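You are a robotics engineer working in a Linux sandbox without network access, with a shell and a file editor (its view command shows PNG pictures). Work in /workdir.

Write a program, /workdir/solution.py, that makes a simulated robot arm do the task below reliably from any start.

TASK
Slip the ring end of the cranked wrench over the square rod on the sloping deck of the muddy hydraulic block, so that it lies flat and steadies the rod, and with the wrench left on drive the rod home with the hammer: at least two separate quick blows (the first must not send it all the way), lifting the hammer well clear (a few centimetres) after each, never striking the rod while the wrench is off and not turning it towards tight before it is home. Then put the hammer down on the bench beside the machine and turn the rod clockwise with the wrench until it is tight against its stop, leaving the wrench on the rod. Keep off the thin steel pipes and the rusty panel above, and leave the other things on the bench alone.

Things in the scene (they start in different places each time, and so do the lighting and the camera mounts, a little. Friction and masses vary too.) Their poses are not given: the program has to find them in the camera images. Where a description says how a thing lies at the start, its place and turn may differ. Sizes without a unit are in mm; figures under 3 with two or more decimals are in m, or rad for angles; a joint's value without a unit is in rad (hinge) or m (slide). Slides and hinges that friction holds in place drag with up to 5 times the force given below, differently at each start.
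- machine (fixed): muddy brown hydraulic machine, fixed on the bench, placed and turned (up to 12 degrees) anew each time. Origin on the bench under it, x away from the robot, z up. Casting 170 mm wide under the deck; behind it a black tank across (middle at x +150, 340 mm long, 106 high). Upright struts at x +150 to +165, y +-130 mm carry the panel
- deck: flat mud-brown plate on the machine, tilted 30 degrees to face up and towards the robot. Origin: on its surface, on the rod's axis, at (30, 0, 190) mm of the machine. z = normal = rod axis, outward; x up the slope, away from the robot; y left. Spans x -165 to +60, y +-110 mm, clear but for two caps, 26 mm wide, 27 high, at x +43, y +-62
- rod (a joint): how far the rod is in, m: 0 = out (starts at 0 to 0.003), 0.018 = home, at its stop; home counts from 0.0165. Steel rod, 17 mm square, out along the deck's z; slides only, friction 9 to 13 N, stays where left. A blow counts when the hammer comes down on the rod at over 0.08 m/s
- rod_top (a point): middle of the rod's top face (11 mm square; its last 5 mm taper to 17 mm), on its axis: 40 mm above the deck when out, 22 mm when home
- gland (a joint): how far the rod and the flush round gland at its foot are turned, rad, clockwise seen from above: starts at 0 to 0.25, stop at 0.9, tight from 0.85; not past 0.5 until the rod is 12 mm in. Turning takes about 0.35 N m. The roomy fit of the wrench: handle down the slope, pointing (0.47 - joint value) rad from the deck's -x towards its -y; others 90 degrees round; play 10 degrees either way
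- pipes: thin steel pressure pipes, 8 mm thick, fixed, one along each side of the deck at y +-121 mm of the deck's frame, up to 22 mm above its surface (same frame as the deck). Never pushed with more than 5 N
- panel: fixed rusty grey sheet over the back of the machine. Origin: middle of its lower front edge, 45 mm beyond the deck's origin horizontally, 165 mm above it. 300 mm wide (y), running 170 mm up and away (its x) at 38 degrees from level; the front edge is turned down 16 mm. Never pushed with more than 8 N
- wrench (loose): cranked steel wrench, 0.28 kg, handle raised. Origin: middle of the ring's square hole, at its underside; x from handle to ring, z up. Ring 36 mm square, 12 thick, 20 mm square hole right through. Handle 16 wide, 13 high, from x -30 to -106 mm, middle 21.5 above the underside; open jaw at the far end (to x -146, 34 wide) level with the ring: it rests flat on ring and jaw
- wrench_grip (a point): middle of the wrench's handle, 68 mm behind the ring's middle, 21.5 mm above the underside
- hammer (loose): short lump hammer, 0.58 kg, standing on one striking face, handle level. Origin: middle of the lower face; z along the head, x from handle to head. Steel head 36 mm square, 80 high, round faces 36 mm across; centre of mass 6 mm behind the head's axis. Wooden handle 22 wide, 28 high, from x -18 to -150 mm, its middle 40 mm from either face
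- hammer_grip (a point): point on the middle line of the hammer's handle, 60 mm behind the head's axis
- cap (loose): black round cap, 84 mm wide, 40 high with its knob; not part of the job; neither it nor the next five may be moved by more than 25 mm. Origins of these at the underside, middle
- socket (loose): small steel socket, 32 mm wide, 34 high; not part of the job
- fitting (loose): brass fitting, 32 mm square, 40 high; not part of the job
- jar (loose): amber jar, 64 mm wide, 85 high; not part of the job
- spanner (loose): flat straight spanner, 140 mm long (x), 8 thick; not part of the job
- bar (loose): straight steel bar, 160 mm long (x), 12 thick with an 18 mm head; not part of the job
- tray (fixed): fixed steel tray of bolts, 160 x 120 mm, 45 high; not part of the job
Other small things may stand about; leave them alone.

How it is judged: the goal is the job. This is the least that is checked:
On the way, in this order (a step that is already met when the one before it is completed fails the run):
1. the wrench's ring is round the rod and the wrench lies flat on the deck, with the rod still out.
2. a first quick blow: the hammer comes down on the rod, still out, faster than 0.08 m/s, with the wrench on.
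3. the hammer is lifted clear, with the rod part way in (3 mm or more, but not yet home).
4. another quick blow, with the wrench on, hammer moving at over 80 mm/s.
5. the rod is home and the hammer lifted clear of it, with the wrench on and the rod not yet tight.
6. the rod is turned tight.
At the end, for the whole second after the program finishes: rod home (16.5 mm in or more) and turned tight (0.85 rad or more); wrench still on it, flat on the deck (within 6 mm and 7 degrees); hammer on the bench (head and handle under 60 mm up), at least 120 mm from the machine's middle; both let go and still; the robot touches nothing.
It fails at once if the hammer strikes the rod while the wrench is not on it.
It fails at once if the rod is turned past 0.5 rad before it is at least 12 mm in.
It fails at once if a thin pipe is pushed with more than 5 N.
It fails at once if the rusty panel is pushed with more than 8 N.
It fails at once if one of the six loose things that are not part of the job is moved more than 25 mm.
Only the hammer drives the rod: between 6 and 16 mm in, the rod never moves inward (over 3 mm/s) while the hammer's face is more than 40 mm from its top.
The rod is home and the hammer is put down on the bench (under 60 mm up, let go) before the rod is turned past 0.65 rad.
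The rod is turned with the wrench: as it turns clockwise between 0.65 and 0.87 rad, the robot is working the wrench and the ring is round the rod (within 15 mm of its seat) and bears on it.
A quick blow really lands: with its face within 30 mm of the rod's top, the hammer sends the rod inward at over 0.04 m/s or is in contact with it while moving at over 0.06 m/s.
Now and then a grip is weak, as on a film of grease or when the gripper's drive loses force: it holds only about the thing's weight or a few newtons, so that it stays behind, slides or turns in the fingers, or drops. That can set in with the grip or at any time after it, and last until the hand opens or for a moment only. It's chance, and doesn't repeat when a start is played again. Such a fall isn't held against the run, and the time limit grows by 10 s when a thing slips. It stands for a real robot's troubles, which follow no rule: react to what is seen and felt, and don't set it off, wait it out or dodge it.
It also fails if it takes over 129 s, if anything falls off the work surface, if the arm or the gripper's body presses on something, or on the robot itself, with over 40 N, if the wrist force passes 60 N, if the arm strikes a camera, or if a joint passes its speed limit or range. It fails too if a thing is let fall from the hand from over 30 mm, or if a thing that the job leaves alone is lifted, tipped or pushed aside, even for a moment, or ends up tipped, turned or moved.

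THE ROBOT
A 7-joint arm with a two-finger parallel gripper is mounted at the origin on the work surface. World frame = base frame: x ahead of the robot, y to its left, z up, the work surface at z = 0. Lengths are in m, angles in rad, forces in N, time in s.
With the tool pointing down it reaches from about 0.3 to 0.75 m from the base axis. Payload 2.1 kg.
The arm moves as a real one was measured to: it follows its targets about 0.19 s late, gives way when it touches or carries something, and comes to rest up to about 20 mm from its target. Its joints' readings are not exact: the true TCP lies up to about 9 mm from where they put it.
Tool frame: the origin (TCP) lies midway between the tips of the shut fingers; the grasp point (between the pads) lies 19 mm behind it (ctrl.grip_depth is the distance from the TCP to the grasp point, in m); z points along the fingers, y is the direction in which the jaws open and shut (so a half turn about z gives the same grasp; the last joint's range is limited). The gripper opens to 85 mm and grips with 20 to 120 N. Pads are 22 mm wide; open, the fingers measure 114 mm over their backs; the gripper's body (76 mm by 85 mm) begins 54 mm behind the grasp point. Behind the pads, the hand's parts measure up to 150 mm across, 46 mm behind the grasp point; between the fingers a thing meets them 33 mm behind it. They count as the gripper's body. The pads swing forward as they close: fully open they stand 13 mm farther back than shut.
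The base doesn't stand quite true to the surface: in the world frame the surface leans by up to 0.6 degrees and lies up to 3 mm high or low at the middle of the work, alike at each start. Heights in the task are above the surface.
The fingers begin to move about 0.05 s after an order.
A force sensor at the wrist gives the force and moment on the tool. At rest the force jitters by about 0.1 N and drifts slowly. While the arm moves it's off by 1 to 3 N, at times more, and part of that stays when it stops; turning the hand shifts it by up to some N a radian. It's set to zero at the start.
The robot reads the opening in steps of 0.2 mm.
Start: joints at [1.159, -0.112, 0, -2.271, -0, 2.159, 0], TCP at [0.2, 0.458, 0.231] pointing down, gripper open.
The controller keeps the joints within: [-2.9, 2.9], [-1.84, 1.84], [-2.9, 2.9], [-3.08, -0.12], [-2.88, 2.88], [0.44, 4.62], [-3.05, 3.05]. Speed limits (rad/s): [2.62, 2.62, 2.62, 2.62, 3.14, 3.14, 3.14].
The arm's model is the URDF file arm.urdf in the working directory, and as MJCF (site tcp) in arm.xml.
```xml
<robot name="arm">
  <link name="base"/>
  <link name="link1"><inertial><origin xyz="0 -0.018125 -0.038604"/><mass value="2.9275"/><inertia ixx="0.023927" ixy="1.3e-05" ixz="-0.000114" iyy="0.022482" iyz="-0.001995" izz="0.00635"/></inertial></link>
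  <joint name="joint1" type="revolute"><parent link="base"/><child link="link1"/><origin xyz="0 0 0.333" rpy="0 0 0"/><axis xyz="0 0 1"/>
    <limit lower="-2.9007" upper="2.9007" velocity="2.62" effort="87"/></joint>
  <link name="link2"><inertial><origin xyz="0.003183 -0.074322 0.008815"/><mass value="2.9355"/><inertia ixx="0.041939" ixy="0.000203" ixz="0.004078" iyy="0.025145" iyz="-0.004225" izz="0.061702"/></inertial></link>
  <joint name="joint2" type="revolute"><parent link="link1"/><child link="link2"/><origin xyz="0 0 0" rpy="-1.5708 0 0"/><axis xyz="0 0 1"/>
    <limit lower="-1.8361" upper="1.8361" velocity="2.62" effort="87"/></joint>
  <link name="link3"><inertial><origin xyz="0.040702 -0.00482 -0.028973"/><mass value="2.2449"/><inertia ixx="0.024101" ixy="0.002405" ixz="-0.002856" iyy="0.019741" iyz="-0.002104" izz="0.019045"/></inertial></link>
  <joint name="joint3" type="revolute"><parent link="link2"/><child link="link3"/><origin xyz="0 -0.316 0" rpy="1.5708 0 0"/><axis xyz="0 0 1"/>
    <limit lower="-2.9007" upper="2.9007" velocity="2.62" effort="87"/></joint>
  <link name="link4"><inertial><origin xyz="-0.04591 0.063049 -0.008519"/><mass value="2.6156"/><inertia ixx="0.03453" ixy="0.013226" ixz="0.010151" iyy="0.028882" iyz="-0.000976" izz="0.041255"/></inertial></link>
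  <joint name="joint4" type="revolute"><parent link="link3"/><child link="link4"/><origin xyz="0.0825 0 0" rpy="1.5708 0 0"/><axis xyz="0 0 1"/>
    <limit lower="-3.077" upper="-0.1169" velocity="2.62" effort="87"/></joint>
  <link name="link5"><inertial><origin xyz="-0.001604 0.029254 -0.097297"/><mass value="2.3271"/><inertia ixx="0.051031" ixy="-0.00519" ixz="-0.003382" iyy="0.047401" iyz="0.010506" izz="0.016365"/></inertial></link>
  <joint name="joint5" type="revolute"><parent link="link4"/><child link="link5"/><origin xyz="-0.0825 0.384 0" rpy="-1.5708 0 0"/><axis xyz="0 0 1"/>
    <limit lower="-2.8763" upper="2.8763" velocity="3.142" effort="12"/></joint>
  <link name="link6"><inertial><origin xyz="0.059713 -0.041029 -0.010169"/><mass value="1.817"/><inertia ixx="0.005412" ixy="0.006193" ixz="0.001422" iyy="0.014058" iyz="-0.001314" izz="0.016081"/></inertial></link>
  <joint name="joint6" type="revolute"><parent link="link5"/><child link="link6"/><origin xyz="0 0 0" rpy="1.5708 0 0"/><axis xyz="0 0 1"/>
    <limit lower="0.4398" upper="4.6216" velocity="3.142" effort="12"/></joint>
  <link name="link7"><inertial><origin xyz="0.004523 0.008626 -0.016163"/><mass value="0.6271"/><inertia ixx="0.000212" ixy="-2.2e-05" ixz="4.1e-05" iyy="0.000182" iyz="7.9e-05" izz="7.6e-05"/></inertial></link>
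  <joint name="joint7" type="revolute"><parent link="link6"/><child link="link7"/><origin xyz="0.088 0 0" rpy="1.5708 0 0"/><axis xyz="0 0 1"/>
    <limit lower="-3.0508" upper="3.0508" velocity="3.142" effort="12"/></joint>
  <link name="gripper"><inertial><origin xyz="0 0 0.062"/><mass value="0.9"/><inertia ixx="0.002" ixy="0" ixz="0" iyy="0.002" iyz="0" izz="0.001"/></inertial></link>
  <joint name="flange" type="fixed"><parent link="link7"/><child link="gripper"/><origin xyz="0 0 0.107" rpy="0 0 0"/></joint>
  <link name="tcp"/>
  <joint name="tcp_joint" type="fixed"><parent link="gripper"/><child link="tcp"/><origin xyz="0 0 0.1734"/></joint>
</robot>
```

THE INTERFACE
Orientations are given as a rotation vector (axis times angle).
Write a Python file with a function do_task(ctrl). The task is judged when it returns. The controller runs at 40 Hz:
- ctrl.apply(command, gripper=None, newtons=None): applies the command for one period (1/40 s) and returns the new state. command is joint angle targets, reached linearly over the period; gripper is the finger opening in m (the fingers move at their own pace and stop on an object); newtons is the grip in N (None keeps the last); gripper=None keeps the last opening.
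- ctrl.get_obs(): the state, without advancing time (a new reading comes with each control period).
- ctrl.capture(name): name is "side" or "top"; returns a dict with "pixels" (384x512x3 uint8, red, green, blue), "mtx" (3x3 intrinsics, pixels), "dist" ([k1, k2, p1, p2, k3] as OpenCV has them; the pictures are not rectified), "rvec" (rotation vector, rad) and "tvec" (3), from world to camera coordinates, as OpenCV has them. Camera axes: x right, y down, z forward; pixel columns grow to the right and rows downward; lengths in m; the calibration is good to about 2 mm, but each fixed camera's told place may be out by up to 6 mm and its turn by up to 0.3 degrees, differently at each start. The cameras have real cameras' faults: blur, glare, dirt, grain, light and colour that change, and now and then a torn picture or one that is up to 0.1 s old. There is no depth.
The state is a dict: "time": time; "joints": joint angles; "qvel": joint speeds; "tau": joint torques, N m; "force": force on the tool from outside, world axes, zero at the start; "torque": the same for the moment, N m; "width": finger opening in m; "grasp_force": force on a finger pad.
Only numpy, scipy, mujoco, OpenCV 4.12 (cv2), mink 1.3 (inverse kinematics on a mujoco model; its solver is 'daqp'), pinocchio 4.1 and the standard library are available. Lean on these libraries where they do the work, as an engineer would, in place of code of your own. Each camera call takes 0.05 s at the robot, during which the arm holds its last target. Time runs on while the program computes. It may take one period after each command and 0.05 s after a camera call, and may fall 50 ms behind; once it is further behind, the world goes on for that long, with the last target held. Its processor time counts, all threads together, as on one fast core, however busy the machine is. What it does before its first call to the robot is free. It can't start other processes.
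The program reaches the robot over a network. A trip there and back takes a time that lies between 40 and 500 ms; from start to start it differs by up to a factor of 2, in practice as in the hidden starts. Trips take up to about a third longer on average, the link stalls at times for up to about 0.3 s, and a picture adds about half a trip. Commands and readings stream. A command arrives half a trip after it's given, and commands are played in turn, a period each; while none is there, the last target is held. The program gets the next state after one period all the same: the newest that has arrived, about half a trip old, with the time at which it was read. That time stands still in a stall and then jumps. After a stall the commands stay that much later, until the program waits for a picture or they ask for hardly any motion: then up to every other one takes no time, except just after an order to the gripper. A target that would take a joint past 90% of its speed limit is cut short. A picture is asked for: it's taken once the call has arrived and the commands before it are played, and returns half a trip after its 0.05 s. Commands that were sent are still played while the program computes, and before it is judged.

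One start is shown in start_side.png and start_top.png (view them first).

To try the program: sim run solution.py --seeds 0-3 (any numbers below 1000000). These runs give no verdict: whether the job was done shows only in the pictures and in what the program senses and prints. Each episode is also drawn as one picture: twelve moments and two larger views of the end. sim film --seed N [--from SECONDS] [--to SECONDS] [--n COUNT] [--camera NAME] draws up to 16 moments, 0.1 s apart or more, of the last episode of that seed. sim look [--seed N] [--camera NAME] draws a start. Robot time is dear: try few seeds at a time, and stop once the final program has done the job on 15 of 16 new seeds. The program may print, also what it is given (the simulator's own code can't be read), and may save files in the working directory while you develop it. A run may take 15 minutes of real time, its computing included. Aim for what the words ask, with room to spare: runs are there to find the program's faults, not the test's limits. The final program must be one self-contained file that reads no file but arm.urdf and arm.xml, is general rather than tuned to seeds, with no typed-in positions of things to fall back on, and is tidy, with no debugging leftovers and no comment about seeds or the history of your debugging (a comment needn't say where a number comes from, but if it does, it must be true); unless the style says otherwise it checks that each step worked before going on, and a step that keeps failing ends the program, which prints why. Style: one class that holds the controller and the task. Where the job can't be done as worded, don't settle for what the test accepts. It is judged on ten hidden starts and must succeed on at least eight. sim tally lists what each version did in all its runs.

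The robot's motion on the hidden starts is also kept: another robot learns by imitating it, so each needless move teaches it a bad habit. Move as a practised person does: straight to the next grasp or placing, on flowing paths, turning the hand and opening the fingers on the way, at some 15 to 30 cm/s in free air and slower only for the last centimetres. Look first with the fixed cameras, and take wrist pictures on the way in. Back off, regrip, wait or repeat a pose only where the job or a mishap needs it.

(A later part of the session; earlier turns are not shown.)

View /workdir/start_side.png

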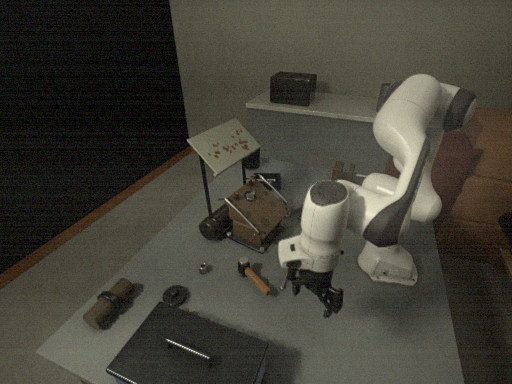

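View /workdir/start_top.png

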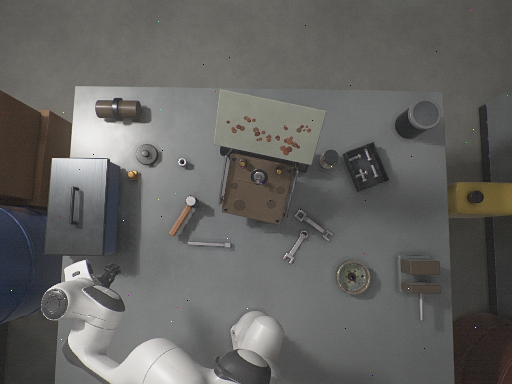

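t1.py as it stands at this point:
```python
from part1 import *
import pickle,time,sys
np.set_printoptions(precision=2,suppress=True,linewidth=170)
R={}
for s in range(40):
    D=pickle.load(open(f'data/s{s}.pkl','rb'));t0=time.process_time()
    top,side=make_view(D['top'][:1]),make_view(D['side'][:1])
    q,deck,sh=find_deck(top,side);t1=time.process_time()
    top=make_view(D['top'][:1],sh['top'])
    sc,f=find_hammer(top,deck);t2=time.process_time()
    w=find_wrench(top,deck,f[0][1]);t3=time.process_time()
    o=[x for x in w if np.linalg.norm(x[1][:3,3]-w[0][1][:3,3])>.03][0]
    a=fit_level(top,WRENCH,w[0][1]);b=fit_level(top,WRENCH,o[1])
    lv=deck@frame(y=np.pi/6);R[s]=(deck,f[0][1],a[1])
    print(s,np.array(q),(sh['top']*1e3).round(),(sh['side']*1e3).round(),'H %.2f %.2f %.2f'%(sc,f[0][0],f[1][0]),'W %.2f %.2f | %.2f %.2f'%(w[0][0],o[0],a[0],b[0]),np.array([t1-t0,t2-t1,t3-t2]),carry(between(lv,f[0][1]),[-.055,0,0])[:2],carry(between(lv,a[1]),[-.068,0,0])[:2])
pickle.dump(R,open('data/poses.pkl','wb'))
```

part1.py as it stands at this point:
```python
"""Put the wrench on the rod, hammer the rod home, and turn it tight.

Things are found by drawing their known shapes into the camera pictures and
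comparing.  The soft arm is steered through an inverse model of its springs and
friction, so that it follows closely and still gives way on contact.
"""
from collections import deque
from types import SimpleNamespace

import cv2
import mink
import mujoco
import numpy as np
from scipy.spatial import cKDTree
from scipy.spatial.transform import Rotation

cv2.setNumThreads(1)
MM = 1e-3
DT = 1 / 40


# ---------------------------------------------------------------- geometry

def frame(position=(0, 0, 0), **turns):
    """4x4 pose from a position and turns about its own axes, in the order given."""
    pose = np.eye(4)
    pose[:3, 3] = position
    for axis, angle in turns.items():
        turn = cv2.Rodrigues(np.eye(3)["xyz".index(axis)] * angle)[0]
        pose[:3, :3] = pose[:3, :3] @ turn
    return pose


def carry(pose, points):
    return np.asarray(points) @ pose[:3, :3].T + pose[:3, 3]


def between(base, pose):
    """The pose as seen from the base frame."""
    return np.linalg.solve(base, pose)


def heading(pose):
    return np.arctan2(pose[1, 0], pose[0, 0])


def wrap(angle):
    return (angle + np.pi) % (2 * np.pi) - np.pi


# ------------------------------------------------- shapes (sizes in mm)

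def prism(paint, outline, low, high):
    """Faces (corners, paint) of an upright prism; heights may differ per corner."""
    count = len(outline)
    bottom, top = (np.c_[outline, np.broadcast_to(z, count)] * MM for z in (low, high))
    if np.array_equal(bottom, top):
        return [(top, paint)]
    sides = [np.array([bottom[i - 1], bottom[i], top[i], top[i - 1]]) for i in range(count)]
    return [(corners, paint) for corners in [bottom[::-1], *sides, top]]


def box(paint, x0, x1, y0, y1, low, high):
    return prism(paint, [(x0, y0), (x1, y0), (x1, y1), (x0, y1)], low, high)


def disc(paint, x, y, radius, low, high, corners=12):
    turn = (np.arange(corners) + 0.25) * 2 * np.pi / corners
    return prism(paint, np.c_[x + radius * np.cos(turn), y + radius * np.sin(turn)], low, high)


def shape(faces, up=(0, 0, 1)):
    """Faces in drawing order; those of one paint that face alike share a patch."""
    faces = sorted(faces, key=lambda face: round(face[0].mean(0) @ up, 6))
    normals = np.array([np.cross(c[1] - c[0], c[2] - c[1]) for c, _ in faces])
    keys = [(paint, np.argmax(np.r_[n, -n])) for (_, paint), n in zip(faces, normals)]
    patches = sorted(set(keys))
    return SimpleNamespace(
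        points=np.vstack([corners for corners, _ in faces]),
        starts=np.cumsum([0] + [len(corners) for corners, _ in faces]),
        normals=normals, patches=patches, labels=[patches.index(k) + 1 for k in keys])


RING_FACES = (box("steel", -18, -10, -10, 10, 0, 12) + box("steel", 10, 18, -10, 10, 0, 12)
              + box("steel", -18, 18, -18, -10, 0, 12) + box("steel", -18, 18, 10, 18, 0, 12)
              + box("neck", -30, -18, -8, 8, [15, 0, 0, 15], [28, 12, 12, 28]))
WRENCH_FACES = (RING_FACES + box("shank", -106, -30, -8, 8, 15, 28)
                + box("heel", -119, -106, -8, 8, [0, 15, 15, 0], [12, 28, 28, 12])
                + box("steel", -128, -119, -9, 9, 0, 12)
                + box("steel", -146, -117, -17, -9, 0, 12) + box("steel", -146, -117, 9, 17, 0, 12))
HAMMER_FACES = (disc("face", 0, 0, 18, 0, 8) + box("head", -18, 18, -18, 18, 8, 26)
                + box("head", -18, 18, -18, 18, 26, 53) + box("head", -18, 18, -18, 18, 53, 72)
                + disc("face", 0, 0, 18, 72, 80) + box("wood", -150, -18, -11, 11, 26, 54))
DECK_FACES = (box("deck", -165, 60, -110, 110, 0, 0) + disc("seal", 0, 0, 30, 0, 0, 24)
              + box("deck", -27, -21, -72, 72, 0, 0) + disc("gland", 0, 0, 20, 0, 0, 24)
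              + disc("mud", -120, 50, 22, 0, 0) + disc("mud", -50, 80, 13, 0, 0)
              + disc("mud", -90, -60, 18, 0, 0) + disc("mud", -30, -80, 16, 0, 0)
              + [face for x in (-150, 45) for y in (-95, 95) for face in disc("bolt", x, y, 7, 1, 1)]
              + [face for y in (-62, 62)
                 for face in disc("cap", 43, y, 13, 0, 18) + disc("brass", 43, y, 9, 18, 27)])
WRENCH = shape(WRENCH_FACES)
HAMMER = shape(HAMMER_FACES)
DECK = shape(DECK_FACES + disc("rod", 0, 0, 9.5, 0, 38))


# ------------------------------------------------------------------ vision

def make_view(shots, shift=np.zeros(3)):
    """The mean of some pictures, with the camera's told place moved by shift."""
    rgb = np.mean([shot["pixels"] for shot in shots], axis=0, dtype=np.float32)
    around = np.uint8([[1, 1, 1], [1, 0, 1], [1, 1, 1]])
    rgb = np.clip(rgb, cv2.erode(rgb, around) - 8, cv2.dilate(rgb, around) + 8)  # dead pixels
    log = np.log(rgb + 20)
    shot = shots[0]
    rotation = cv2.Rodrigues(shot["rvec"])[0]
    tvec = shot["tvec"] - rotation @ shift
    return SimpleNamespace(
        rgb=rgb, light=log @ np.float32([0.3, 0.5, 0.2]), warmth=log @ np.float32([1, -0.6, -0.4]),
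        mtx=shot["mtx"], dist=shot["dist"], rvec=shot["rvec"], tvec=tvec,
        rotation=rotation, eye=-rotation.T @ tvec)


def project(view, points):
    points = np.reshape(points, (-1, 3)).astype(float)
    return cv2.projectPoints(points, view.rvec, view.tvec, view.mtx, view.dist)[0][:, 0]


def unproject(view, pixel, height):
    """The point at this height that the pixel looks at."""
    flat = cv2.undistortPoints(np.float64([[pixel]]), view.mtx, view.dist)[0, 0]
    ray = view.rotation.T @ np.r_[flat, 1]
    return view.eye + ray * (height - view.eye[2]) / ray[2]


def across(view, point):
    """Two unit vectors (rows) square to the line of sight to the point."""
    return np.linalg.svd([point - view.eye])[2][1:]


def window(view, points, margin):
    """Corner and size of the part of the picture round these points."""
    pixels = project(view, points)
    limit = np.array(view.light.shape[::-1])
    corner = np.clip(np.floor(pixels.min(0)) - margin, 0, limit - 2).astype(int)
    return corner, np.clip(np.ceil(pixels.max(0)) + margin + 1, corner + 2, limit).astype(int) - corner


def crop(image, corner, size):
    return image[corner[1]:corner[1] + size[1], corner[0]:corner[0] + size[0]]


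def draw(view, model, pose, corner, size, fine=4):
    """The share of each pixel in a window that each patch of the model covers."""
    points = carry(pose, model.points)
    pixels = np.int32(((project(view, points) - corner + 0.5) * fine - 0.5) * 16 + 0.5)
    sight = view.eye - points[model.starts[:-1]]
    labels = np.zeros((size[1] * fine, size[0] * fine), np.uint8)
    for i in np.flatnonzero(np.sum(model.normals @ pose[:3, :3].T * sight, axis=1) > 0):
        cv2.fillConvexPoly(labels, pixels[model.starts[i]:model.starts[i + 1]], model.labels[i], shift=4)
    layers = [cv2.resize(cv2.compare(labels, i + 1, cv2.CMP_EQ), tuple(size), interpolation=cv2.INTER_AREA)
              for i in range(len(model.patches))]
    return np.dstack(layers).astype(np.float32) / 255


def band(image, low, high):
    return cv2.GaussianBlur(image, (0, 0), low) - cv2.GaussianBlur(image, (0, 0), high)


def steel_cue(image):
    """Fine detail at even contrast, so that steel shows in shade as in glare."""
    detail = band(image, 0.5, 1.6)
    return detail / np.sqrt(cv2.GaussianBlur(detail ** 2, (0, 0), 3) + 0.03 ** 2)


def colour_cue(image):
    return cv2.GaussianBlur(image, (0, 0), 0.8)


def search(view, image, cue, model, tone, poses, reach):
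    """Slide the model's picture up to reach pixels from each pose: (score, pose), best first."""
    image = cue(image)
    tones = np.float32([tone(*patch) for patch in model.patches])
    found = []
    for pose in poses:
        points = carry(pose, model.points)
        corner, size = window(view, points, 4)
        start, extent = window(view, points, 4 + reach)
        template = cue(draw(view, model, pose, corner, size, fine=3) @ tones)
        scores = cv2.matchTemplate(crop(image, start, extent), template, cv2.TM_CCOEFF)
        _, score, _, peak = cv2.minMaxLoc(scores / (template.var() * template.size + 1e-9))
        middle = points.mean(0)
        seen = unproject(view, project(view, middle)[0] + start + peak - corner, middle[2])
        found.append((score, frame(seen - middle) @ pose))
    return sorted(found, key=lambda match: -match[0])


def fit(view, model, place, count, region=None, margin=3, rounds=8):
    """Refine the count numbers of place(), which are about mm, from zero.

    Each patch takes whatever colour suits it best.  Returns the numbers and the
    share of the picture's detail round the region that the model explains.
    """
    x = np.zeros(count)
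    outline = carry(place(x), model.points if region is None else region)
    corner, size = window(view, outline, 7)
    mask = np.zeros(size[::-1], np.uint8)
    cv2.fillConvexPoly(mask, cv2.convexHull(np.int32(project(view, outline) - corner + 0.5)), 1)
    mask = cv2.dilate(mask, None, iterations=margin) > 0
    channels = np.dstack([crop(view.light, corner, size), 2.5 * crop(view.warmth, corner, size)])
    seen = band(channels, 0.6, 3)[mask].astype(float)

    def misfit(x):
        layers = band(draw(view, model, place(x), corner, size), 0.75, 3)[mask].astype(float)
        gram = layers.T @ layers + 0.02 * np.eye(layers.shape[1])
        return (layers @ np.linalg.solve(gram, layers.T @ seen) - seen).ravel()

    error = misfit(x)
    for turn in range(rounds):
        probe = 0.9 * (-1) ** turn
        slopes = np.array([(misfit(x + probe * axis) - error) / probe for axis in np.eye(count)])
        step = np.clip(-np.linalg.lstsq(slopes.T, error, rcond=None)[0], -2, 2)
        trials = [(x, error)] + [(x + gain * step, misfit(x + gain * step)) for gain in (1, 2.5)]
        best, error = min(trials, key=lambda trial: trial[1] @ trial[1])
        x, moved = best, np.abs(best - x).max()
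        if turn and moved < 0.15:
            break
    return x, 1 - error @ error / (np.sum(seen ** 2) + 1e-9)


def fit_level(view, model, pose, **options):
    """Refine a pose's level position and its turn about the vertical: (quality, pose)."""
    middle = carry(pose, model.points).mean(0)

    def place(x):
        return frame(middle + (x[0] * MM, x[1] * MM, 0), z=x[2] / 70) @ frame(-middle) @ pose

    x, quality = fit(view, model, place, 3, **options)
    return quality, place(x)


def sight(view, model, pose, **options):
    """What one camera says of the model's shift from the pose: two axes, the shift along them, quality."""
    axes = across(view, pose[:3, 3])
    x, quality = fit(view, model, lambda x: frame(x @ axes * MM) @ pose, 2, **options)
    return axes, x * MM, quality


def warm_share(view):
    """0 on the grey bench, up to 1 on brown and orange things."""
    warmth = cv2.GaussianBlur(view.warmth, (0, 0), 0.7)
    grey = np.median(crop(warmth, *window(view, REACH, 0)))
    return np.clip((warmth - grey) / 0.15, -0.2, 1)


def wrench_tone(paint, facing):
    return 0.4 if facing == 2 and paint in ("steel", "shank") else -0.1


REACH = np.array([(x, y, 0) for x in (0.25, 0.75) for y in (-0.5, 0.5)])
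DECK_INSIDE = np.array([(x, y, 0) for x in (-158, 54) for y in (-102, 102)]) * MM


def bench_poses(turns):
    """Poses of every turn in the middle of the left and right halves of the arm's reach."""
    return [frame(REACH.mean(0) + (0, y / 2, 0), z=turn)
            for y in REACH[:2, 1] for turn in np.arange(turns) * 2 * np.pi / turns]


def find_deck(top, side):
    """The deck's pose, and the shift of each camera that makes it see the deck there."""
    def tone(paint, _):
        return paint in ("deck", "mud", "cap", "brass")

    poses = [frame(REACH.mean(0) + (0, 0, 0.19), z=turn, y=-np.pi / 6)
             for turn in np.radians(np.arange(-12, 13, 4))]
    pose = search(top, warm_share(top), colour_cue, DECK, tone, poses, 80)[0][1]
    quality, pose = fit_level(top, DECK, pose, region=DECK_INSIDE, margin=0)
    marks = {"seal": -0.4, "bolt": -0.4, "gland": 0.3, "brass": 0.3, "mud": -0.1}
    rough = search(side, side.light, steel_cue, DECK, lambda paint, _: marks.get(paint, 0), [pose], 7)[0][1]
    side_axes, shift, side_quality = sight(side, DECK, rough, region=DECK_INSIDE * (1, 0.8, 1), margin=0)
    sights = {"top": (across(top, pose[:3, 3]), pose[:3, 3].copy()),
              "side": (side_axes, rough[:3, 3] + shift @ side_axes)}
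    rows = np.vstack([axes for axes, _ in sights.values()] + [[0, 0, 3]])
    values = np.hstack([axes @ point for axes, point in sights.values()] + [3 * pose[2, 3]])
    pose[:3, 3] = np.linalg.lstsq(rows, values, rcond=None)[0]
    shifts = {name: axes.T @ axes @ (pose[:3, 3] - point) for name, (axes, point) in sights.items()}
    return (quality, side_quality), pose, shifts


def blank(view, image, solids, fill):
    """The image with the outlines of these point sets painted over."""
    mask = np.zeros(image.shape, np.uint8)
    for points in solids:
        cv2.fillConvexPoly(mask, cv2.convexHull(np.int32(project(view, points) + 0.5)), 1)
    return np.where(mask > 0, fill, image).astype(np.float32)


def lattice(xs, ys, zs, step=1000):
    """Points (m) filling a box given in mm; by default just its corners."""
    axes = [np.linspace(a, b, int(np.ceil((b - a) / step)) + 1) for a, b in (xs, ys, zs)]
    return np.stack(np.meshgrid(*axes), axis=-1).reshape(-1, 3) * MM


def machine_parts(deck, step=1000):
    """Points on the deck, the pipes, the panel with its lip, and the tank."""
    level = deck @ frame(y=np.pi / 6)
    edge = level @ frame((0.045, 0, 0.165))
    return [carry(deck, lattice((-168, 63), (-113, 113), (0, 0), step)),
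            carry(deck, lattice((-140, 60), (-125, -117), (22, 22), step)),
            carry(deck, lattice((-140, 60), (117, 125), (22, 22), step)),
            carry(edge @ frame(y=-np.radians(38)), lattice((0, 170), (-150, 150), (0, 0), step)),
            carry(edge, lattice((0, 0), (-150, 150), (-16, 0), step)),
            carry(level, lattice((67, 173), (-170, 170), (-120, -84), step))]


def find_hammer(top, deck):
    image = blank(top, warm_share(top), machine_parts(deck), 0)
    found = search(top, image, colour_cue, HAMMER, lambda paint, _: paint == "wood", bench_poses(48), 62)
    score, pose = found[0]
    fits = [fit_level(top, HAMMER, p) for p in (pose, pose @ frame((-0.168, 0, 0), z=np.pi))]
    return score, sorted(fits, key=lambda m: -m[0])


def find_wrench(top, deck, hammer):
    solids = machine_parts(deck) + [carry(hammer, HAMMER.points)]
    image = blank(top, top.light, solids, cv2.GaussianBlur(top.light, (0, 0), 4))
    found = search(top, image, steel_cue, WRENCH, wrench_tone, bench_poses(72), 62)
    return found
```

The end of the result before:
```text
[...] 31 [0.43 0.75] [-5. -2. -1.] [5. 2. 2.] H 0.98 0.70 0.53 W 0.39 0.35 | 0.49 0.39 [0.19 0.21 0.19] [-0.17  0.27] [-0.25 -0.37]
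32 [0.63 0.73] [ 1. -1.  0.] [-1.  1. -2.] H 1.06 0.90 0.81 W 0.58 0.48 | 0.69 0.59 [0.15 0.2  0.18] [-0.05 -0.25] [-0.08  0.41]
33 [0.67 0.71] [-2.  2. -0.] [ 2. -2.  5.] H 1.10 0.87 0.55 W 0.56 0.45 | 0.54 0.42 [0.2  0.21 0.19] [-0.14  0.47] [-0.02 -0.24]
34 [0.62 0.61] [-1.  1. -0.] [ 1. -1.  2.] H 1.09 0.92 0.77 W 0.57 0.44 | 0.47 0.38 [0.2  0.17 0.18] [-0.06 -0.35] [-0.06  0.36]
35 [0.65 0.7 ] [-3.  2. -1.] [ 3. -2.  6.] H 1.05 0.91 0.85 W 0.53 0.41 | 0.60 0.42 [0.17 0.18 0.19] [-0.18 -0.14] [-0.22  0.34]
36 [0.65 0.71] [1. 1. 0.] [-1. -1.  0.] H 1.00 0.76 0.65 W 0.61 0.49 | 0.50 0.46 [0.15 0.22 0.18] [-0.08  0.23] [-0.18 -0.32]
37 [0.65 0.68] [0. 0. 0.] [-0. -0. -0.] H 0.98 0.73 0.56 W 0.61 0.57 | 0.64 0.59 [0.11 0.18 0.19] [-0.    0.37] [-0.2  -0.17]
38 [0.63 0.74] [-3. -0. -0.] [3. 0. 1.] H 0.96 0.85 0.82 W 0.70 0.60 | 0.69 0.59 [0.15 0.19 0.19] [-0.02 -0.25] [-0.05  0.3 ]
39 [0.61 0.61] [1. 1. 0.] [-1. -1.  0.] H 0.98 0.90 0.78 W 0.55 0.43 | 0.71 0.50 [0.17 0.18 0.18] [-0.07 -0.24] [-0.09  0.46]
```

```bash
cd /workdir; cat > t2.py <<'E'
from part1 import *
import pickle,time,sys
np.set_printoptions(precision=2,suppress=True,linewidth=170)
def rect(v,T,xs,ys):
    X,Y=np.meshgrid(xs,ys);uv=project(v,carry(T,np.dstack([X,Y,0*X]))).astype(np.float32).reshape(*X.shape,2)
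    return cv2.remap(v.rgb,uv,None,cv2.INTER_CUBIC)[...,::-1].clip(0,255).astype(np.uint8).copy()
def sample(v,im,P): return cv2.remap(im,project(v,P)[None].astype(np.float32),None,cv2.INTER_LINEAR)[0]
def ringness(v,p):
    cue=steel_cue(v.light)
    walls=[sample(v,cue,carry(p@frame(z=k*np.pi/2),lattice((14,14),(-7,7),(12,12),3.5))).mean() for k in range(4)]
    return np.array(walls)-sample(v,cue,carry(p,lattice((-6,6),(-6,6),(12,12),3))).mean()
if __name__=='__main__':
  ims=[]
  for s in range(40):
    D=pickle.load(open(f'data/s{s}.pkl','rb'))
    top,side=make_view(D['top'][:2]),make_view(D['side'][:1])
    q,deck,sh=find_deck(top,side)
    top=make_view(D['top'][:2],sh['top'])
    sc,f=find_hammer(top,deck);h=f[0][1];reg=lattice((-186,18),(-18,18),(30,80))
    hq=[fit_level(top,HAMMER,p,region=reg)[0] for p in (h,h@frame((-.168,0,0),z=np.pi))]
    w=find_wrench(top,deck,f[0][1])
    a=fit_level(top,WRENCH,w[0][1]);b=fit_level(top,WRENCH,a[1]@frame((-.128,0,0),z=np.pi))
    print(s,np.array(hq),np.array([a[0],b[0]]),ringness(top,a[1]),ringness(top,b[1]),(between(w[0][1],a[1])[:2,3]*1e3).round(1))
    im=np.vstack([rect(top,a[1]@frame((0,0,.012)),np.arange(333)*.0006-.164,np.arange(100)*.0006-.03),rect(top,h@frame((0,0,.054)),np.arange(333)*.0006-.164,np.arange(100)*.0006-.03)])
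    for y in (50,150): cv2.drawMarker(im,(273,y),(0,0,255),0,8);cv2.drawMarker(im,(30,y),(0,0,255),0,8)
    cv2.putText(im,str(s),(2,15),0,.5,(0,255,255),1);ims.append(im)
  cv2.imwrite('a.png',np.vstack([np.hstack(ims[i:i+5]) for i in range(0,40,5)]))
E
OMP_NUM_THREADS=1 python t2.py
```

View /workdir/a.png

```text
0 [0.74 0.56] [0.54 0.44] [2.16 2.33 1.77 2.04] [ 0.55  1.71 -0.39  1.45] [1.1 1.6]
1 [0.75 0.59] [0.7  0.63] [2.28 1.43 1.44 1.58] [0.96 1.08 1.44 1.96] [-1.6 -1.1]
2 [0.74 0.62] [0.44 0.4 ] [1.04 0.82 0.61 1.73] [0.51 0.99 0.22 1.82] [-1.3 -4.1]
3 [0.78 0.37] [0.51 0.42] [2.16 1.41 0.28 1.06] [0.74 1.54 1.27 1.74] [ 0.3 -0.4]
4 [0.63 0.55] [0.38 0.37] [1.97 2.16 2.06 1.76] [-0.07  1.02 -0.43  1.34] [ 3.8 -2.5]
5 [0.84 0.73] [0.61 0.52] [2.3  2.81 1.74 2.37] [0.99 1.94 1.28 2.  ] [-0.3  0.3]
6 [0.85 0.67] [0.57 0.52] [2.22 1.88 2.18 1.82] [ 0.82  1.23  1.03 -0.  ] [1.4 2.9]
7 [0.72 0.37] [0.43 0.38] [2.43 2.2  2.09 2.03] [-0.13  1.57 -0.23  1.24] [ 0. -0.]
8 [0.84 0.64] [0.65 0.34] [2.38 2.4  2.11 2.34] [0.02 1.83 0.04 1.19] [ 1.4 -0.5]
9 [0.79 0.65] [0.68 0.48] [2.38 2.1  1.88 1.81] [0.85 1.96 1.46 0.75] [-3.5  2.4]
10 [0.54 0.39] [0.69 0.63] [2.15 2.83 1.86 2.7 ] [0.76 1.12 1.06 2.59] [-1.1 -2.8]
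11 [0.93 0.79] [0.61 0.52] [1.36 1.64 1.66 1.34] [0.84 1.53 1.37 0.74] [2. 1.]
12 [0.77 0.57] [0.67 0.47] [2.11 2.96 2.09 2.81] [ 0.44  1.87 -0.64  1.53] [-1.7 -1.8]
13 [0.78 0.6 ] [0.59 0.52] [2.34 1.98 1.51 2.01] [0.88 2.03 1.33 2.35] [-1.1  2.7]
14 [0.9  0.73] [0.76 0.41] [2.04 2.04 2.17 1.91] [-0.33  0.77 -1.07  1.37] [ 0.8 -1.1]
15 [0.89 0.66] [0.81 0.7 ] [2.1  2.27 1.83 2.09] [0.66 2.26 1.65 1.24] [-2.6  1.6]
16 [0.83 0.7 ] [0.52 0.39] [2.13 3.02 1.46 2.33] [-0.36  1.17 -0.2   1.31] [-2.7  0.3]
17 [0.84 0.67] [0.39 0.45] [1.29 0.25 1.59 1.51] [ 0.3   0.2   0.3  -0.18] [0.7 3.4]
18 [0.9  0.75] [0.63 0.34] [1.89 1.7  1.52 1.85] [-0.09  0.9  -0.84  1.34] [ 2.8 -1.1]
19 [0.87 0.74] [0.75 0.68] [2.01 2.39 1.54 2.46] [0.83 1.73 1.43 2.11] [-0.9 -1.1]
20 [0.89 0.67] [0.72 0.6 ] [2.47 2.52 1.81 2.51] [0.76 1.49 1.53 2.22] [0.1 1.4]
21 [0.89 0.74] [0.76 0.66] [2.15 2.13 2.08 1.86] [0.68 2.08 1.04 1.09] [-1.1  4.9]
22 [0.88 0.69] [0.56 0.45] [2.1  1.46 2.19 1.37] [-0.09  0.9  -0.72  0.86] [0.1 5.8]
23 [0.76 0.32] [0.64 0.6 ] [2.07 2.46 2.03 2.29] [0.83 1.22 1.16 1.92] [ 2.1 -3.1]
24 [0.69 0.49] [0.64 0.47] [2.3  2.21 1.88 2.22] [0.11 1.45 0.1  1.16] [-1.  -4.6]
25 [0.78 0.61] [0.52 0.36] [2.15 2.01 1.94 1.93] [ 0.31  1.42 -0.65  0.78] [0.5 4.4]
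26 [0.91 0.77] [0.77 0.65] [2.08 1.82 1.65 1.76] [0.53 1.96 1.66 0.47] [-1.5  0.6]
27 [0.81 0.44] [0.67 0.62] [1.88 2.82 1.84 2.66] [0.83 1.83 1.39 2.14] [-1.  -2.6]
28 [0.76 0.57] [0.75 0.68] [1.98 2.89 1.61 2.77] [0.62 1.88 1.07 2.15] [ 0.6 -0.7]
29 [0.83 0.65] [0.74 0.6 ] [1.99 3.   1.94 3.  ] [0.64 2.67 0.56 2.43] [-0.5 -0.6]
30 [0.9  0.79] [0.73 0.4 ] [1.84 2.01 1.72 1.83] [0.49 2.01 0.26 1.26] [2.3 0.1]
31 [0.67 0.43] [0.52 0.43] [2.14 1.93 1.93 2.08] [ 0.3   1.13 -0.44  1.42] [-1.   3.1]
32 [0.85 0.76] [0.7 0.6] [2.11 2.1  1.59 2.24] [0.79 1.64 1.76 2.07] [ 0.9 -4.3]
33 [0.84 0.43] [0.55 0.5 ] [1.97 1.89 0.93 1.75] [0.84 1.98 1.19 1.5 ] [ 0.8 -2.4]
34 [0.92 0.71] [0.47 0.29] [1.96 1.45 1.89 1.4 ] [-0.19  0.25 -0.82  1.52] [-0.2  1.2]
35 [0.91 0.79] [0.61 0.3 ] [2.21 1.76 1.45 1.94] [-0.13  1.27 -0.84  0.7 ] [2.6 0.3]
36 [0.74 0.7 ] [0.5  0.37] [2.24 2.46 2.18 2.39] [ 0.11  1.37 -1.02  1.2 ] [-0.3 -2.8]
37 [0.55 0.51] [0.65 0.62] [2.15 2.64 1.75 2.48] [1.13 1.83 0.96 1.98] [-1.9 -0.6]
38 [0.83 0.78] [0.7  0.59] [2.19 2.26 1.89 2.34] [1.21 2.17 1.99 1.22] [-3.1  1.3]
39 [0.9  0.69] [0.72 0.51] [2.19 2.06 1.96 1.99] [-0.3   1.65  1.18  1.48] [-0.7 -2.6]
```

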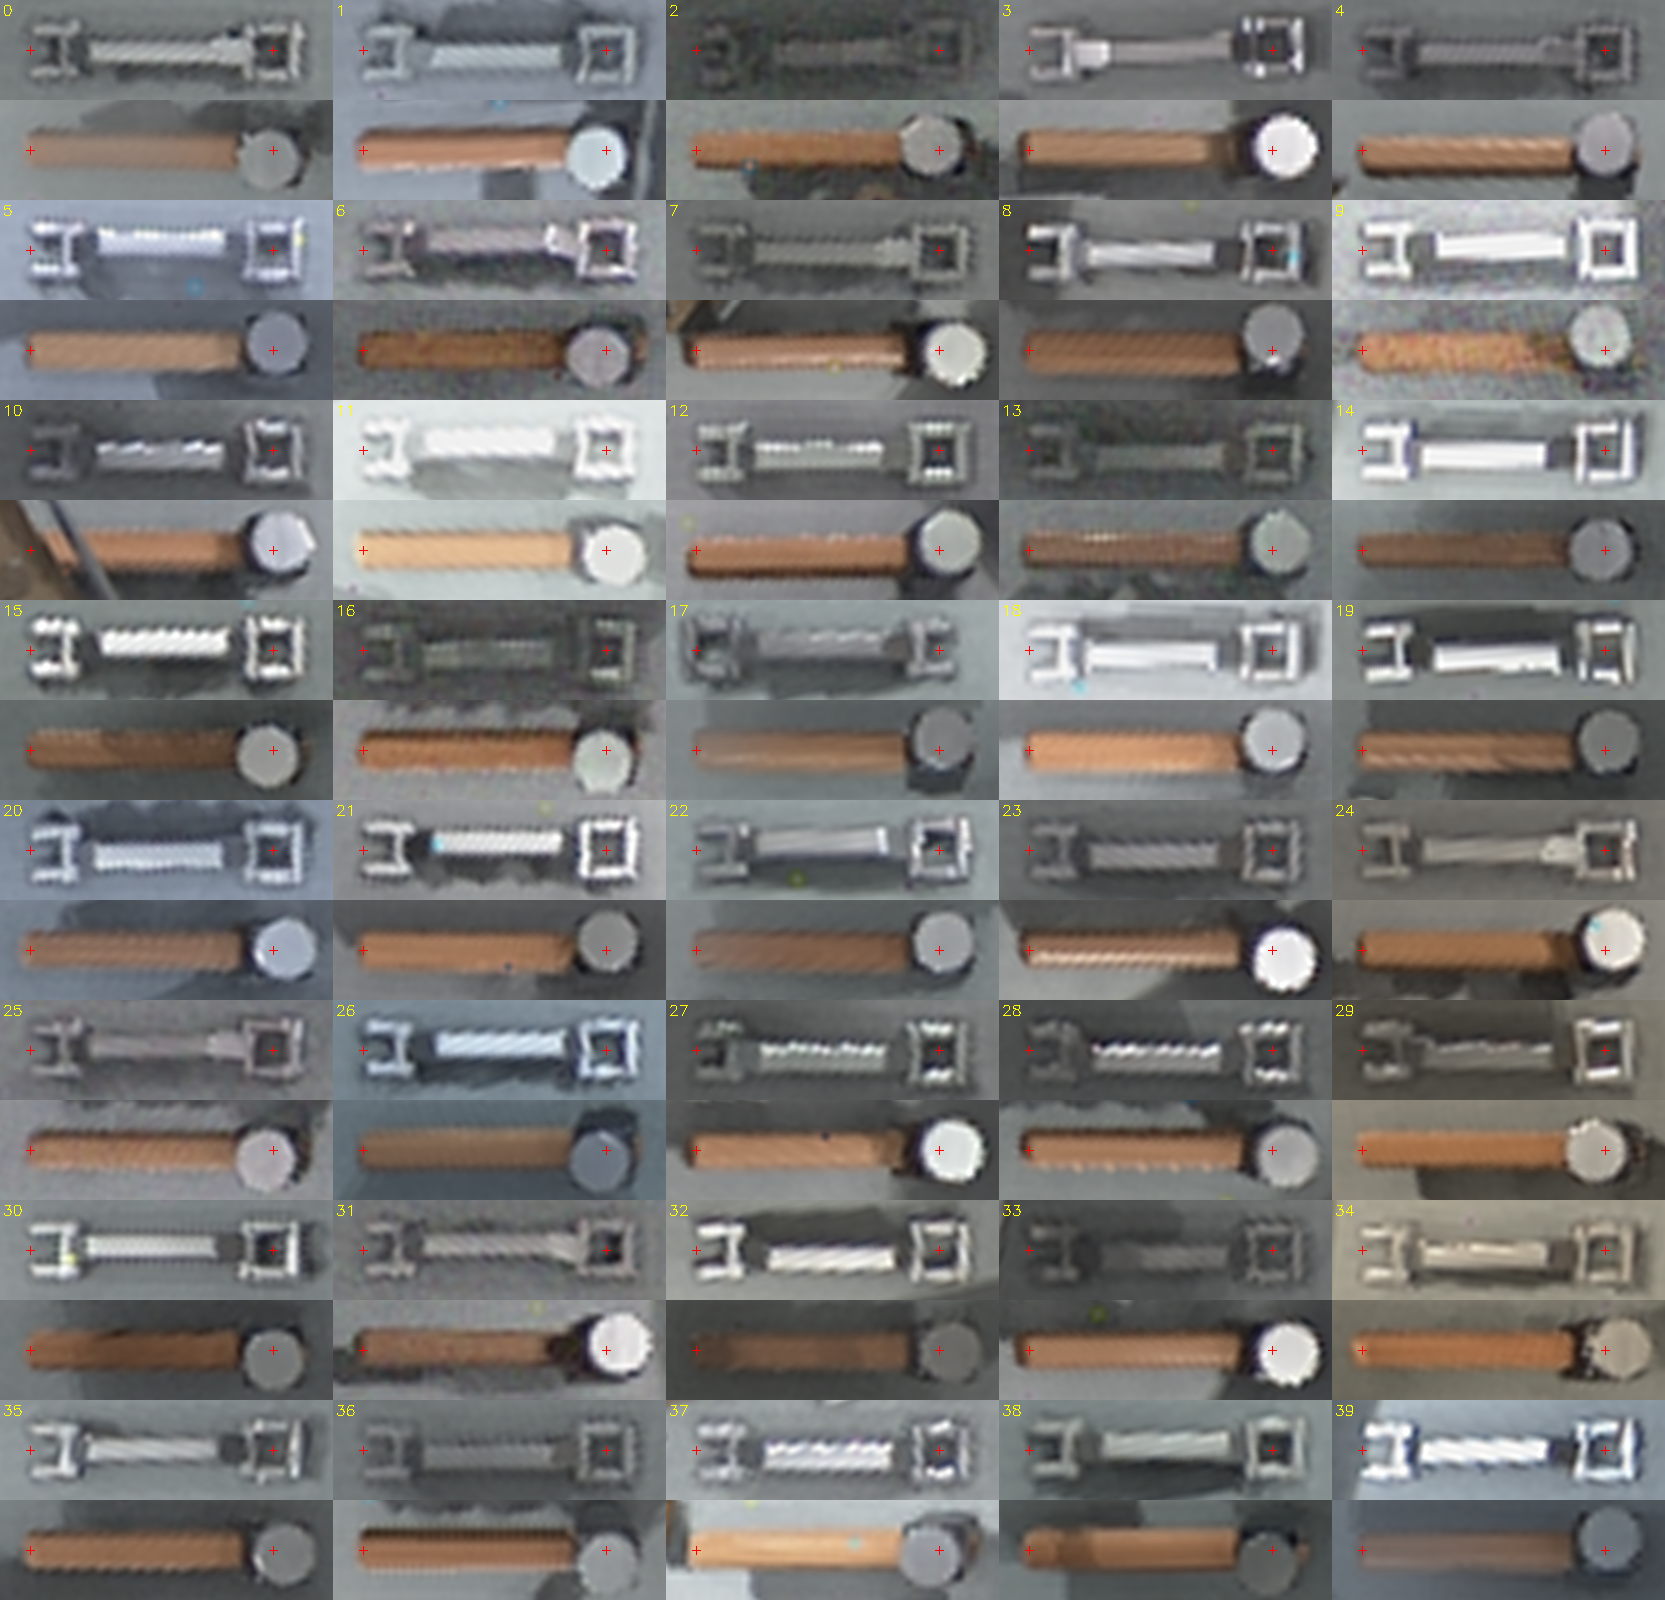

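```bash
cd /workdir; python - <<'E'
s=open('part1.py').read()
s=s[:s.index('def find_hammer')]+'''def find_hammer(top, deck):
    """The hammer on the bench: its orange handle first, then which end has the head."""
    image = blank(top, warm_share(top), machine_parts(deck), 0)
    score, pose = search(top, image, colour_cue, HAMMER, lambda paint, _: paint == "wood",
                         bench_poses(48), 62)[0]
    both_ends = lattice((-186, 18), (-18, 18), (30, 80))
    fits = [fit_level(top, HAMMER, end, region=both_ends)
            for end in (pose, pose @ frame((-0.168, 0, 0), z=np.pi))]
    quality, pose = max(fits, key=lambda match: match[0])
    return pose if score > 0.5 and quality > 0.3 else None


def find_wrench(top, deck, hammer):
    """The wrench on the bench; the ring is the end that is closed."""
    solids = machine_parts(deck) + [carry(hammer, HAMMER.points)]
    image = blank(top, top.light, solids, cv2.GaussianBlur(top.light, (0, 0), 4))
    score, pose = search(top, image, steel_cue, WRENCH, wrench_tone, bench_poses(72), 62)[0]
    first = fit_level(top, WRENCH, pose)
    second = fit_level(top, WRENCH, first[1] @ frame((-0.128, 0, 0), z=np.pi))
    cue = steel_cue(top.light)

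    def merit(match):
        wall, hole = (sample(top, cue, carry(match[1], lattice(xs, (-6, 6), (12, 12), 3))).mean()
                      for xs in ((14, 14), (-6, 6)))
        return match[0] + 0.03 * (wall - hole)

    quality, pose = max(first, second, key=merit)
    return pose if score > 0.25 and quality > 0.25 else None
'''
s=s.replace('''def draw(view''','''def sample(view, image, points):
    return cv2.remap(image, np.float32([project(view, points)]), None, cv2.INTER_LINEAR)[0]


def draw(view''')
open('part1.py','w').write(s)
E
cat > part2.py <<'E'


# ------------------------------------------------------------------- paths

DOWN = frame(x=np.pi)
UP = np.array([0, 0, 1.0])
TWIST_LIMIT = 2.96
# Balls (x, y, z, radius) in the tool frame that cover the hand and the wrist.
HAND = np.array([(0, 30, -12, 12), (0, -30, -12, 12), (0, 42, -62, 24), (0, -42, -62, 24),
                 (0, 0, -105, 46), (0, 0, -150, 46), (0, 0, -200, 50), (42, 42, -205, 36),
                 (0, 0, -280, 65)]) * MM


def to_numbers(pose):
    """A tool pose as position, lean (x, y) and turn, the turn within the last joint's range."""
    axis = np.cross(UP, -pose[:3, 2])
    lean = axis / np.sinc(np.arccos(np.clip(-pose[2, 2], -1, 1)) / np.pi)
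    turn = heading(Rotation.from_rotvec(-lean).as_matrix() @ pose[:3, :3])
    bearing = np.arctan2(pose[1, 3], pose[0, 3])
    return np.r_[pose[:3, 3], lean[:2], bearing + np.clip(wrap(turn - bearing), -TWIST_LIMIT, TWIST_LIMIT)]


def to_poses(numbers):
    poses = np.tile(np.eye(4), (len(numbers), 1, 1))
    lean = Rotation.from_rotvec(numbers[:, 3:] * (1, 1, 0))
    poses[:, :3, :3] = (lean * Rotation.from_rotvec(numbers[:, 3:] * UP)).as_matrix()
    poses[:, :3, 3] = numbers[:, :3]
    return poses @ DOWN


def ease(share):
    share = np.clip(share, 0, 1)
    return share ** 3 * (10 - 15 * share + 6 * share ** 2)


def flow(poses, speeds, overlap=0.5):
    """One pose per period along legs that start before the last has ended, which rounds the corners."""
    knots = np.array([to_numbers(pose) for pose in poses])
    legs = np.diff(knots, axis=0)
    twists = np.abs(np.diff(knots[:, 5] - np.arctan2(knots[:, 1], knots[:, 0])))
    spans = 0.3 + np.max([np.linalg.norm(legs[:, :3], axis=1) / speeds, twists / 1.25,
                          np.linalg.norm(legs[:, 3:5], axis=1) / 0.7], axis=0)
    starts = np.r_[0, np.cumsum(spans[:-1] - overlap * np.minimum(spans[:-1], spans[1:]))]
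    times = np.arange(DT, starts[-1] + spans[-1] + DT, DT)
    return to_poses(knots[0] + ease((times[:, None] - starts) / spans) @ legs)


# --------------------------------------------------------------- the robot

# The arm's springs and dampers (joint space, and at the flange) and its joints'
# steady drag and dry friction, N m, identified from motions in free air.
JOINT_SPRINGS = np.diag([40, 30, 50, 25, 35, 25, 10.0])
JOINT_DAMPERS = np.diag([4, 6, 5, 5, 3, 2, 1.0])
FLANGE_SPRINGS = np.diag([400, 400, 400, 15, 15, 15.0])
FLANGE_DAMPERS = np.diag([37, 37, 37, 2, 2, 2.0])
DRAG = np.array([-0.27, -1.15, 0.63, 1.25, -0.14, 0.04, -0.01])
FRICTION = np.array([0.92, 0.92, 0.70, 0.88, 0.80, 0.66, 0.52])


class RodJob:
    """The controller and the task."""

    def __init__(self, ctrl):
        self.ctrl = ctrl
        self.model = mujoco.MjModel.from_xml_path("arm.xml")
        self.model.jnt_range += (0.06, -0.06)
        self.data = mujoco.MjData(self.model)
        self.arm = mink.Configuration(self.model)
        self.tool_task = mink.FrameTask("tcp", "site", 1.0, 0.3, lm_damping=1e-3)
        self.elbow_task = mink.PostureTask(self.model, [0, 0, 1e-2, 0, 0, 0, 0])
        self.elbow_task.set_target(np.zeros(7))
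        self.limits = [mink.ConfigurationLimit(self.model)]
        self.obs = ctrl.get_obs()
        self.arm.update(self.obs["joints"])
        self.aim = self.tool()
        self.speed = np.zeros(7)
        self.sliding = np.zeros(7)
        self.trim = np.zeros(3)
        self.weight = 0.0
        self.fade = 0.0
        self.held = np.eye(4)
        self.centre = np.zeros(3)

    def tool(self):
        self.data.qpos[:] = self.obs["joints"]
        mujoco.mj_kinematics(self.model, self.data)
        pose = frame(self.data.site("tcp").xpos)
        pose[:3, :3] = self.data.site("tcp").xmat.reshape(3, 3)
        return pose

    def step(self, pose, opening=None, grip=None):
        self.aim = pose
        before = self.arm.q
        self.tool_task.set_target(mink.SE3.from_matrix(frame(self.trim) @ pose))
        for _ in range(2):
            change = mink.solve_ik(self.arm, [self.tool_task, self.elbow_task], 1, "daqp", 1e-6, limits=self.limits)
            self.arm.integrate_inplace(change, 1)
        speed = (self.arm.q - before) / DT
        data = self.arm.data
        mujoco.mj_forward(self.model, data)
        jacobian, torque = np.zeros((6, 7)), np.zeros(7)
        flange = data.body("gripper")
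        mujoco.mj_jacBody(self.model, data, jacobian[:3], jacobian[3:], flange.id)
        mujoco.mj_mulM(self.model, data, torque, (speed - self.speed) / DT)
        self.speed = speed
        self.sliding = np.clip(self.sliding + np.clip(speed * DT / 3e-4, -0.4, 0.4), -1, 1)
        self.fade = min(1, self.fade + 0.15)
        force = self.weight * UP
        lever = carry(pose @ self.held, self.centre) - flange.xpos
        torque += (JOINT_DAMPERS + jacobian.T @ FLANGE_DAMPERS @ jacobian) @ speed
        torque += self.fade * DRAG + FRICTION * self.sliding + jacobian.T @ np.r_[force, np.cross(lever, force)]
        springs = JOINT_SPRINGS + jacobian.T @ FLANGE_SPRINGS @ jacobian
        self.obs = self.ctrl.apply(self.arm.q + np.linalg.solve(springs, torque), opening, grip)

    def route(self, goal, leave, arrive, load=None, last_speed=0.15):
        balls = HAND if load is None else np.vstack([HAND, np.c_[carry(self.held, load), np.zeros(len(load))]])
        middle = carry(self.deck, (-0.05, 0, 0))

        def clear_of(pose, offset, aside):
            away = (pose[:3, 3] - middle) * (1, 1, 0)
            return frame(offset + (aside if pose[2, 3] < 0.1 else 0) * away / np.linalg.norm(away)) @ pose

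        def cost(path):
            some = path[::3]
            centres = some[:, None, :3, 3] + np.einsum("nij,kj->nki", some[:, :3, :3], balls[:, :3])
            gaps = (self.machine.query(centres, distance_upper_bound=0.12)[0] - balls[:, 3]).min(1)
            length = np.linalg.norm(np.diff(path[:, :3, 3], axis=0), axis=1).sum()
            return length + 100 * np.sum(np.maximum(0.04 - gaps, 0) ** 2)

        paths = []
        for aside in (0, 0.04, 0.08):
            path = flow([self.aim, clear_of(self.aim, leave, aside), clear_of(goal, arrive, aside), goal],
                        (0.22, 0.24, last_speed))
            hump = np.sin(np.pi * ease(np.linspace(0, 1, len(path)))) ** 2
            for bulge in ((0, 0, 0), (0, 0, 0.04), (-0.04, 0, 0.04), (-0.04, 0, 0.09)):
                paths.append(path.copy())
                paths[-1][:, :3, 3] += np.outer(hump, bulge)
        return min(paths, key=cost)

    def follow(self, path, opening=None, grip=None):
        for pose in path:
            self.step(pose, opening, grip)

    def run(self):
        c=self.ctrl
        shots=[c.capture(n) for n in ('top','side','top')]
        _,self.deck,self.shifts=find_deck(make_view(shots[::2]),make_view(shots[1:2]))
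        self.machine=cKDTree(np.vstack(machine_parts(self.deck,12)))
        top=make_view(shots[::2],self.shifts['top'])
        hammer=find_hammer(top,self.deck);w=find_wrench(top,self.deck,hammer)
        def rep(n): print(n,self.obs['time'],((self.tool()-self.aim)[:3,3]*1e3).round(1),(Rotation.from_matrix(between(self.aim,self.tool())[:3,:3]).as_rotvec()).round(3),self.obs['force'].round(1),self.obs['torque'].round(2),self.obs['width'],self.obs['grasp_force'])
        g=w@frame((-.068,0,.007))@DOWN
        self.follow(self.route(g,0*UP,.1*UP,last_speed=.13),.046);self.follow([self.aim]*4)
        self.follow([self.aim]*36,0,80);rep('grasp')
        self.held=between(g,w);self.weight=2.7;self.centre=np.array([-.062,0,.012])
        hv=self.deck@frame((-.025,0,.062),z=.345)@np.linalg.inv(self.held)
        self.follow(self.route(hv,.17*UP,.03*self.deck[:3,2],lattice((-146,18),(-18,18),(0,0),30)));self.follow([self.aim]*4)
        sh=[c.capture(n) for n in ('top','side','top','side')];self.obs=c.get_obs();rep('hover')
        NOTE('hover',dict(shots=sh,deck=self.deck,shifts=self.shifts,w=self.tool()@self.held))
        hv=self.deck@frame((0,0,.058),z=.345)@np.linalg.inv(self.held)
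        self.follow(flow([self.aim,hv],.06));self.follow([self.aim]*4)
        sh=[c.capture(n) for n in ('top','side')];self.obs=c.get_obs();rep('hover2')
        NOTE('hover',dict(shots=sh,deck=self.deck,shifts=self.shifts,w=self.tool()@self.held))


def do_task(ctrl):
    RodJob(ctrl).run()
E
cat > wrap.py <<'E'


import pickle as _pk, traceback as _tb
_LOG={'steps':[],'shots':[],'notes':[]}
def NOTE(k,v): _LOG['notes'].append((k,len(_LOG['steps']),v))
class _Spy:
    def __init__(s,c): s.c=c; s.grip_depth=c.grip_depth; s.job=None
    def get_obs(s): return s.c.get_obs()
    def capture(s,n):
        r=s.c.capture(n); _LOG['shots'].append((n,len(_LOG['steps']),r)); return r
    def apply(s,q,g=None,n=None):
        o=s.c.apply(q,g,n); _LOG['steps'].append(dict(o,cmd=q,qd=s.job.arm.q,aim=s.job.aim.copy(),held=s.job.held.copy(),tool=s.job.tool(),g=g,sl=s.job.sliding)); return o
def do_task(ctrl):
    s=_Spy(ctrl); s.job=RodJob(s)
    try: s.job.run()
    except Exception: _tb.print_exc(); print(_tb.format_exc())
    finally:
        k='%.6f'%_LOG['shots'][0][2]['tvec'][0]; print('KEY',k); _LOG['deck']=getattr(s.job,'deck',None); _LOG['shifts']=getattr(s.job,'shifts',None)
        _pk.dump(_LOG,open('data/k%s.pkl'%k,'wb'))
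E
cat > go.sh <<'E'
cd /workdir; cat part1.py part2.py wrap.py > dev.py; sim run dev.py --seeds $1 > run.log; grep -v -e KEY -e 'printed:' run.log | sed 's/peaks (forces.*limit)://'
python - <<'P'
import re,os
for b in re.split(r'(?m)^(?=seed \d+:)',open('run.log').read()):
    m=re.match(r'seed (\d+):.*?KEY (\S+)',b,re.S)
    if m and os.path.exists(f'data/k{m[2]}.pkl'): os.rename(f'data/k{m[2]}.pkl',f'data/r{m[1]}.pkl')
P
E
time bash go.sh 0-5
```

```text
seed 0: ran (16.77 s, 0.69 s of it while the program computed)
   {'wrist_N': 5.77, 'joint_speed': 0.7}
    grasp 7.6 [ 0.2 -2.4 -0.5] [0.005 0.001 0.   ] [-0.9  0.3  1.2] [ 0.07  0.12 -0.01] 0.014208 82.25542902946472
    hover 13.3167 [0.9 0.2 0. ] [-0.001  0.     0.001] [ 0.7 -0.6 -2.1] [ 0.23  0.94 -0.01] 0.014208 81.76462054252625
    hover2 15.3167 [0.9 0.4 0.4] [-0.     0.002  0.001] [ 0.7 -0.6 -2. ] [ 0.22  0.94 -0.02] 0.014208 81.75620913505554
seed 1: ran (16.08 s, 0.72 s of it while the program computed)
   {'wrist_N': 4.41, 'joint_speed': 0.66}
    grasp 7.4 [ 3.3 -3.2  1. ] [ 0.004  0.003 -0.   ] [-1.4  1.6  3.4] [ 0.16  0.13 -0.03] 0.014208 82.54743218421936
    hover 12.55 [-0.1  0.3  0.4] [ 0.003 -0.001  0.001] [-0.5 -0.1 -2.5] [-0.18  1.   -0.  ] 0.014208 81.70714616775513
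    hover2 14.5667 [0.2 0.5 0.6] [ 0.002 -0.     0.001] [-0.8 -0.2 -2.6] [-0.18  1.02  0.01] 0.014208 81.70865893363953
seed 2: ran (13.92 s, 0.64 s of it while the program computed)
   {'wrist_N': 4.65, 'joint_speed': 0.46}
    grasp 6.9667 [ 2.3 -1.5 -0.6] [-0.     0.004  0.   ] [-0.7 -0.2  1.8] [ 0.06  0.12 -0.  ] 0.014208 81.77874684333801
    hover 10.9167 [0.1 0.5 0.2] [-0.002 -0.    -0.   ] [-0.3 -0.2 -2.5] [0.21 1.03 0.  ] 0.014208 81.2914788722992
    hover2 12.525 [0.3 0.7 0.2] [-0.001  0.     0.   ] [-0.1 -0.3 -2.6] [ 0.2   1.02 -0.  ] 0.014208 81.29170060157776
seed 3: ran (16.23 s, 0.58 s of it while the program computed)
   {'wrist_N': 3.97, 'joint_speed': 0.53}
    grasp 7.4417 [ 2.4 -3.1  0.3] [0.001 0.003 0.001] [-0.1 -0.3  0. ] [ 0.05 -0.19  0.16] 0.014208 81.40979290008545
    hover 12.5917 [3.4 1.1 6.5] [-0.004  0.011  0.   ] [-0.3 -0.1 -0.3] [ 0.01  0.67 -0.01] 0.0 0.0
    hover2 14.7 [3.3 1.1 6.9] [-0.004  0.013  0.001] [-0.2 -0.2  0. ] [ 0.01  0.66 -0.  ] 0.0 0.0
seed 4: ran (18.12 s, 0.65 s of it while the program computed)
   {'wrist_N': 4.64, 'joint_speed': 0.7}
    grasp 8.2333 [-0.  -1.4 -1. ] [0.003 0.002 0.   ] [ 1.7 -0.6 -0.4] [-0.18 -0.24 -0.01] 0.01443 81.19513392448425
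    hover 14.3917 [ 0.5  0.2 -0. ] [-0.001 -0.     0.001] [-0.3  0.6 -2.9] [0.23 1.   0.01] 0.013986 83.87624502182007
    hover2 16.5333 [0.7 0.4 0.2] [-0.     0.001  0.001] [-0.3  0.4 -2.9] [ 0.23  0.99 -0.  ] 0.013986 83.8678514957428
seed 5: ran (13.61 s, 0.66 s of it while the program computed)
   {'wrist_N': 4.64, 'joint_speed': 0.63}
    grasp 5.725 [ 1.   0.6 -1.1] [0.002 0.001 0.   ] [-0.4 -0.4  1.3] [-0.1   0.06  0.  ] 0.01443 81.99046969413757
    hover 10.375 [ 2.1 -0.3 -0.2] [-0.    -0.001  0.002] [-0.1 -0.2 -2.5] [ 0.12  0.99 -0.  ] 0.01443 81.42503142356873
    hover2 12.125 [ 0.8 -0.5  0.2] [-0.001 -0.     0.002] [-0.1 -0.  -2.6] [ 0.12  0.99 -0.  ] 0.01443 81.4204752445221
seed 0 drawn, picture: /workdir/pics/film_48_0.png
seed 1 drawn, picture: /workdir/pics/film_48_1.png
seed 2 drawn, picture: /workdir/pics/film_48_2.png
seed 3 drawn, picture: /workdir/pics/film_48_3.png
seed 4 drawn, picture: /workdir/pics/film_48_4.png
seed 5 drawn, picture: /workdir/pics/film_48_5.png
6 run

real	0m31.866s
user	0m0.046s
sys	0m0.004s
```

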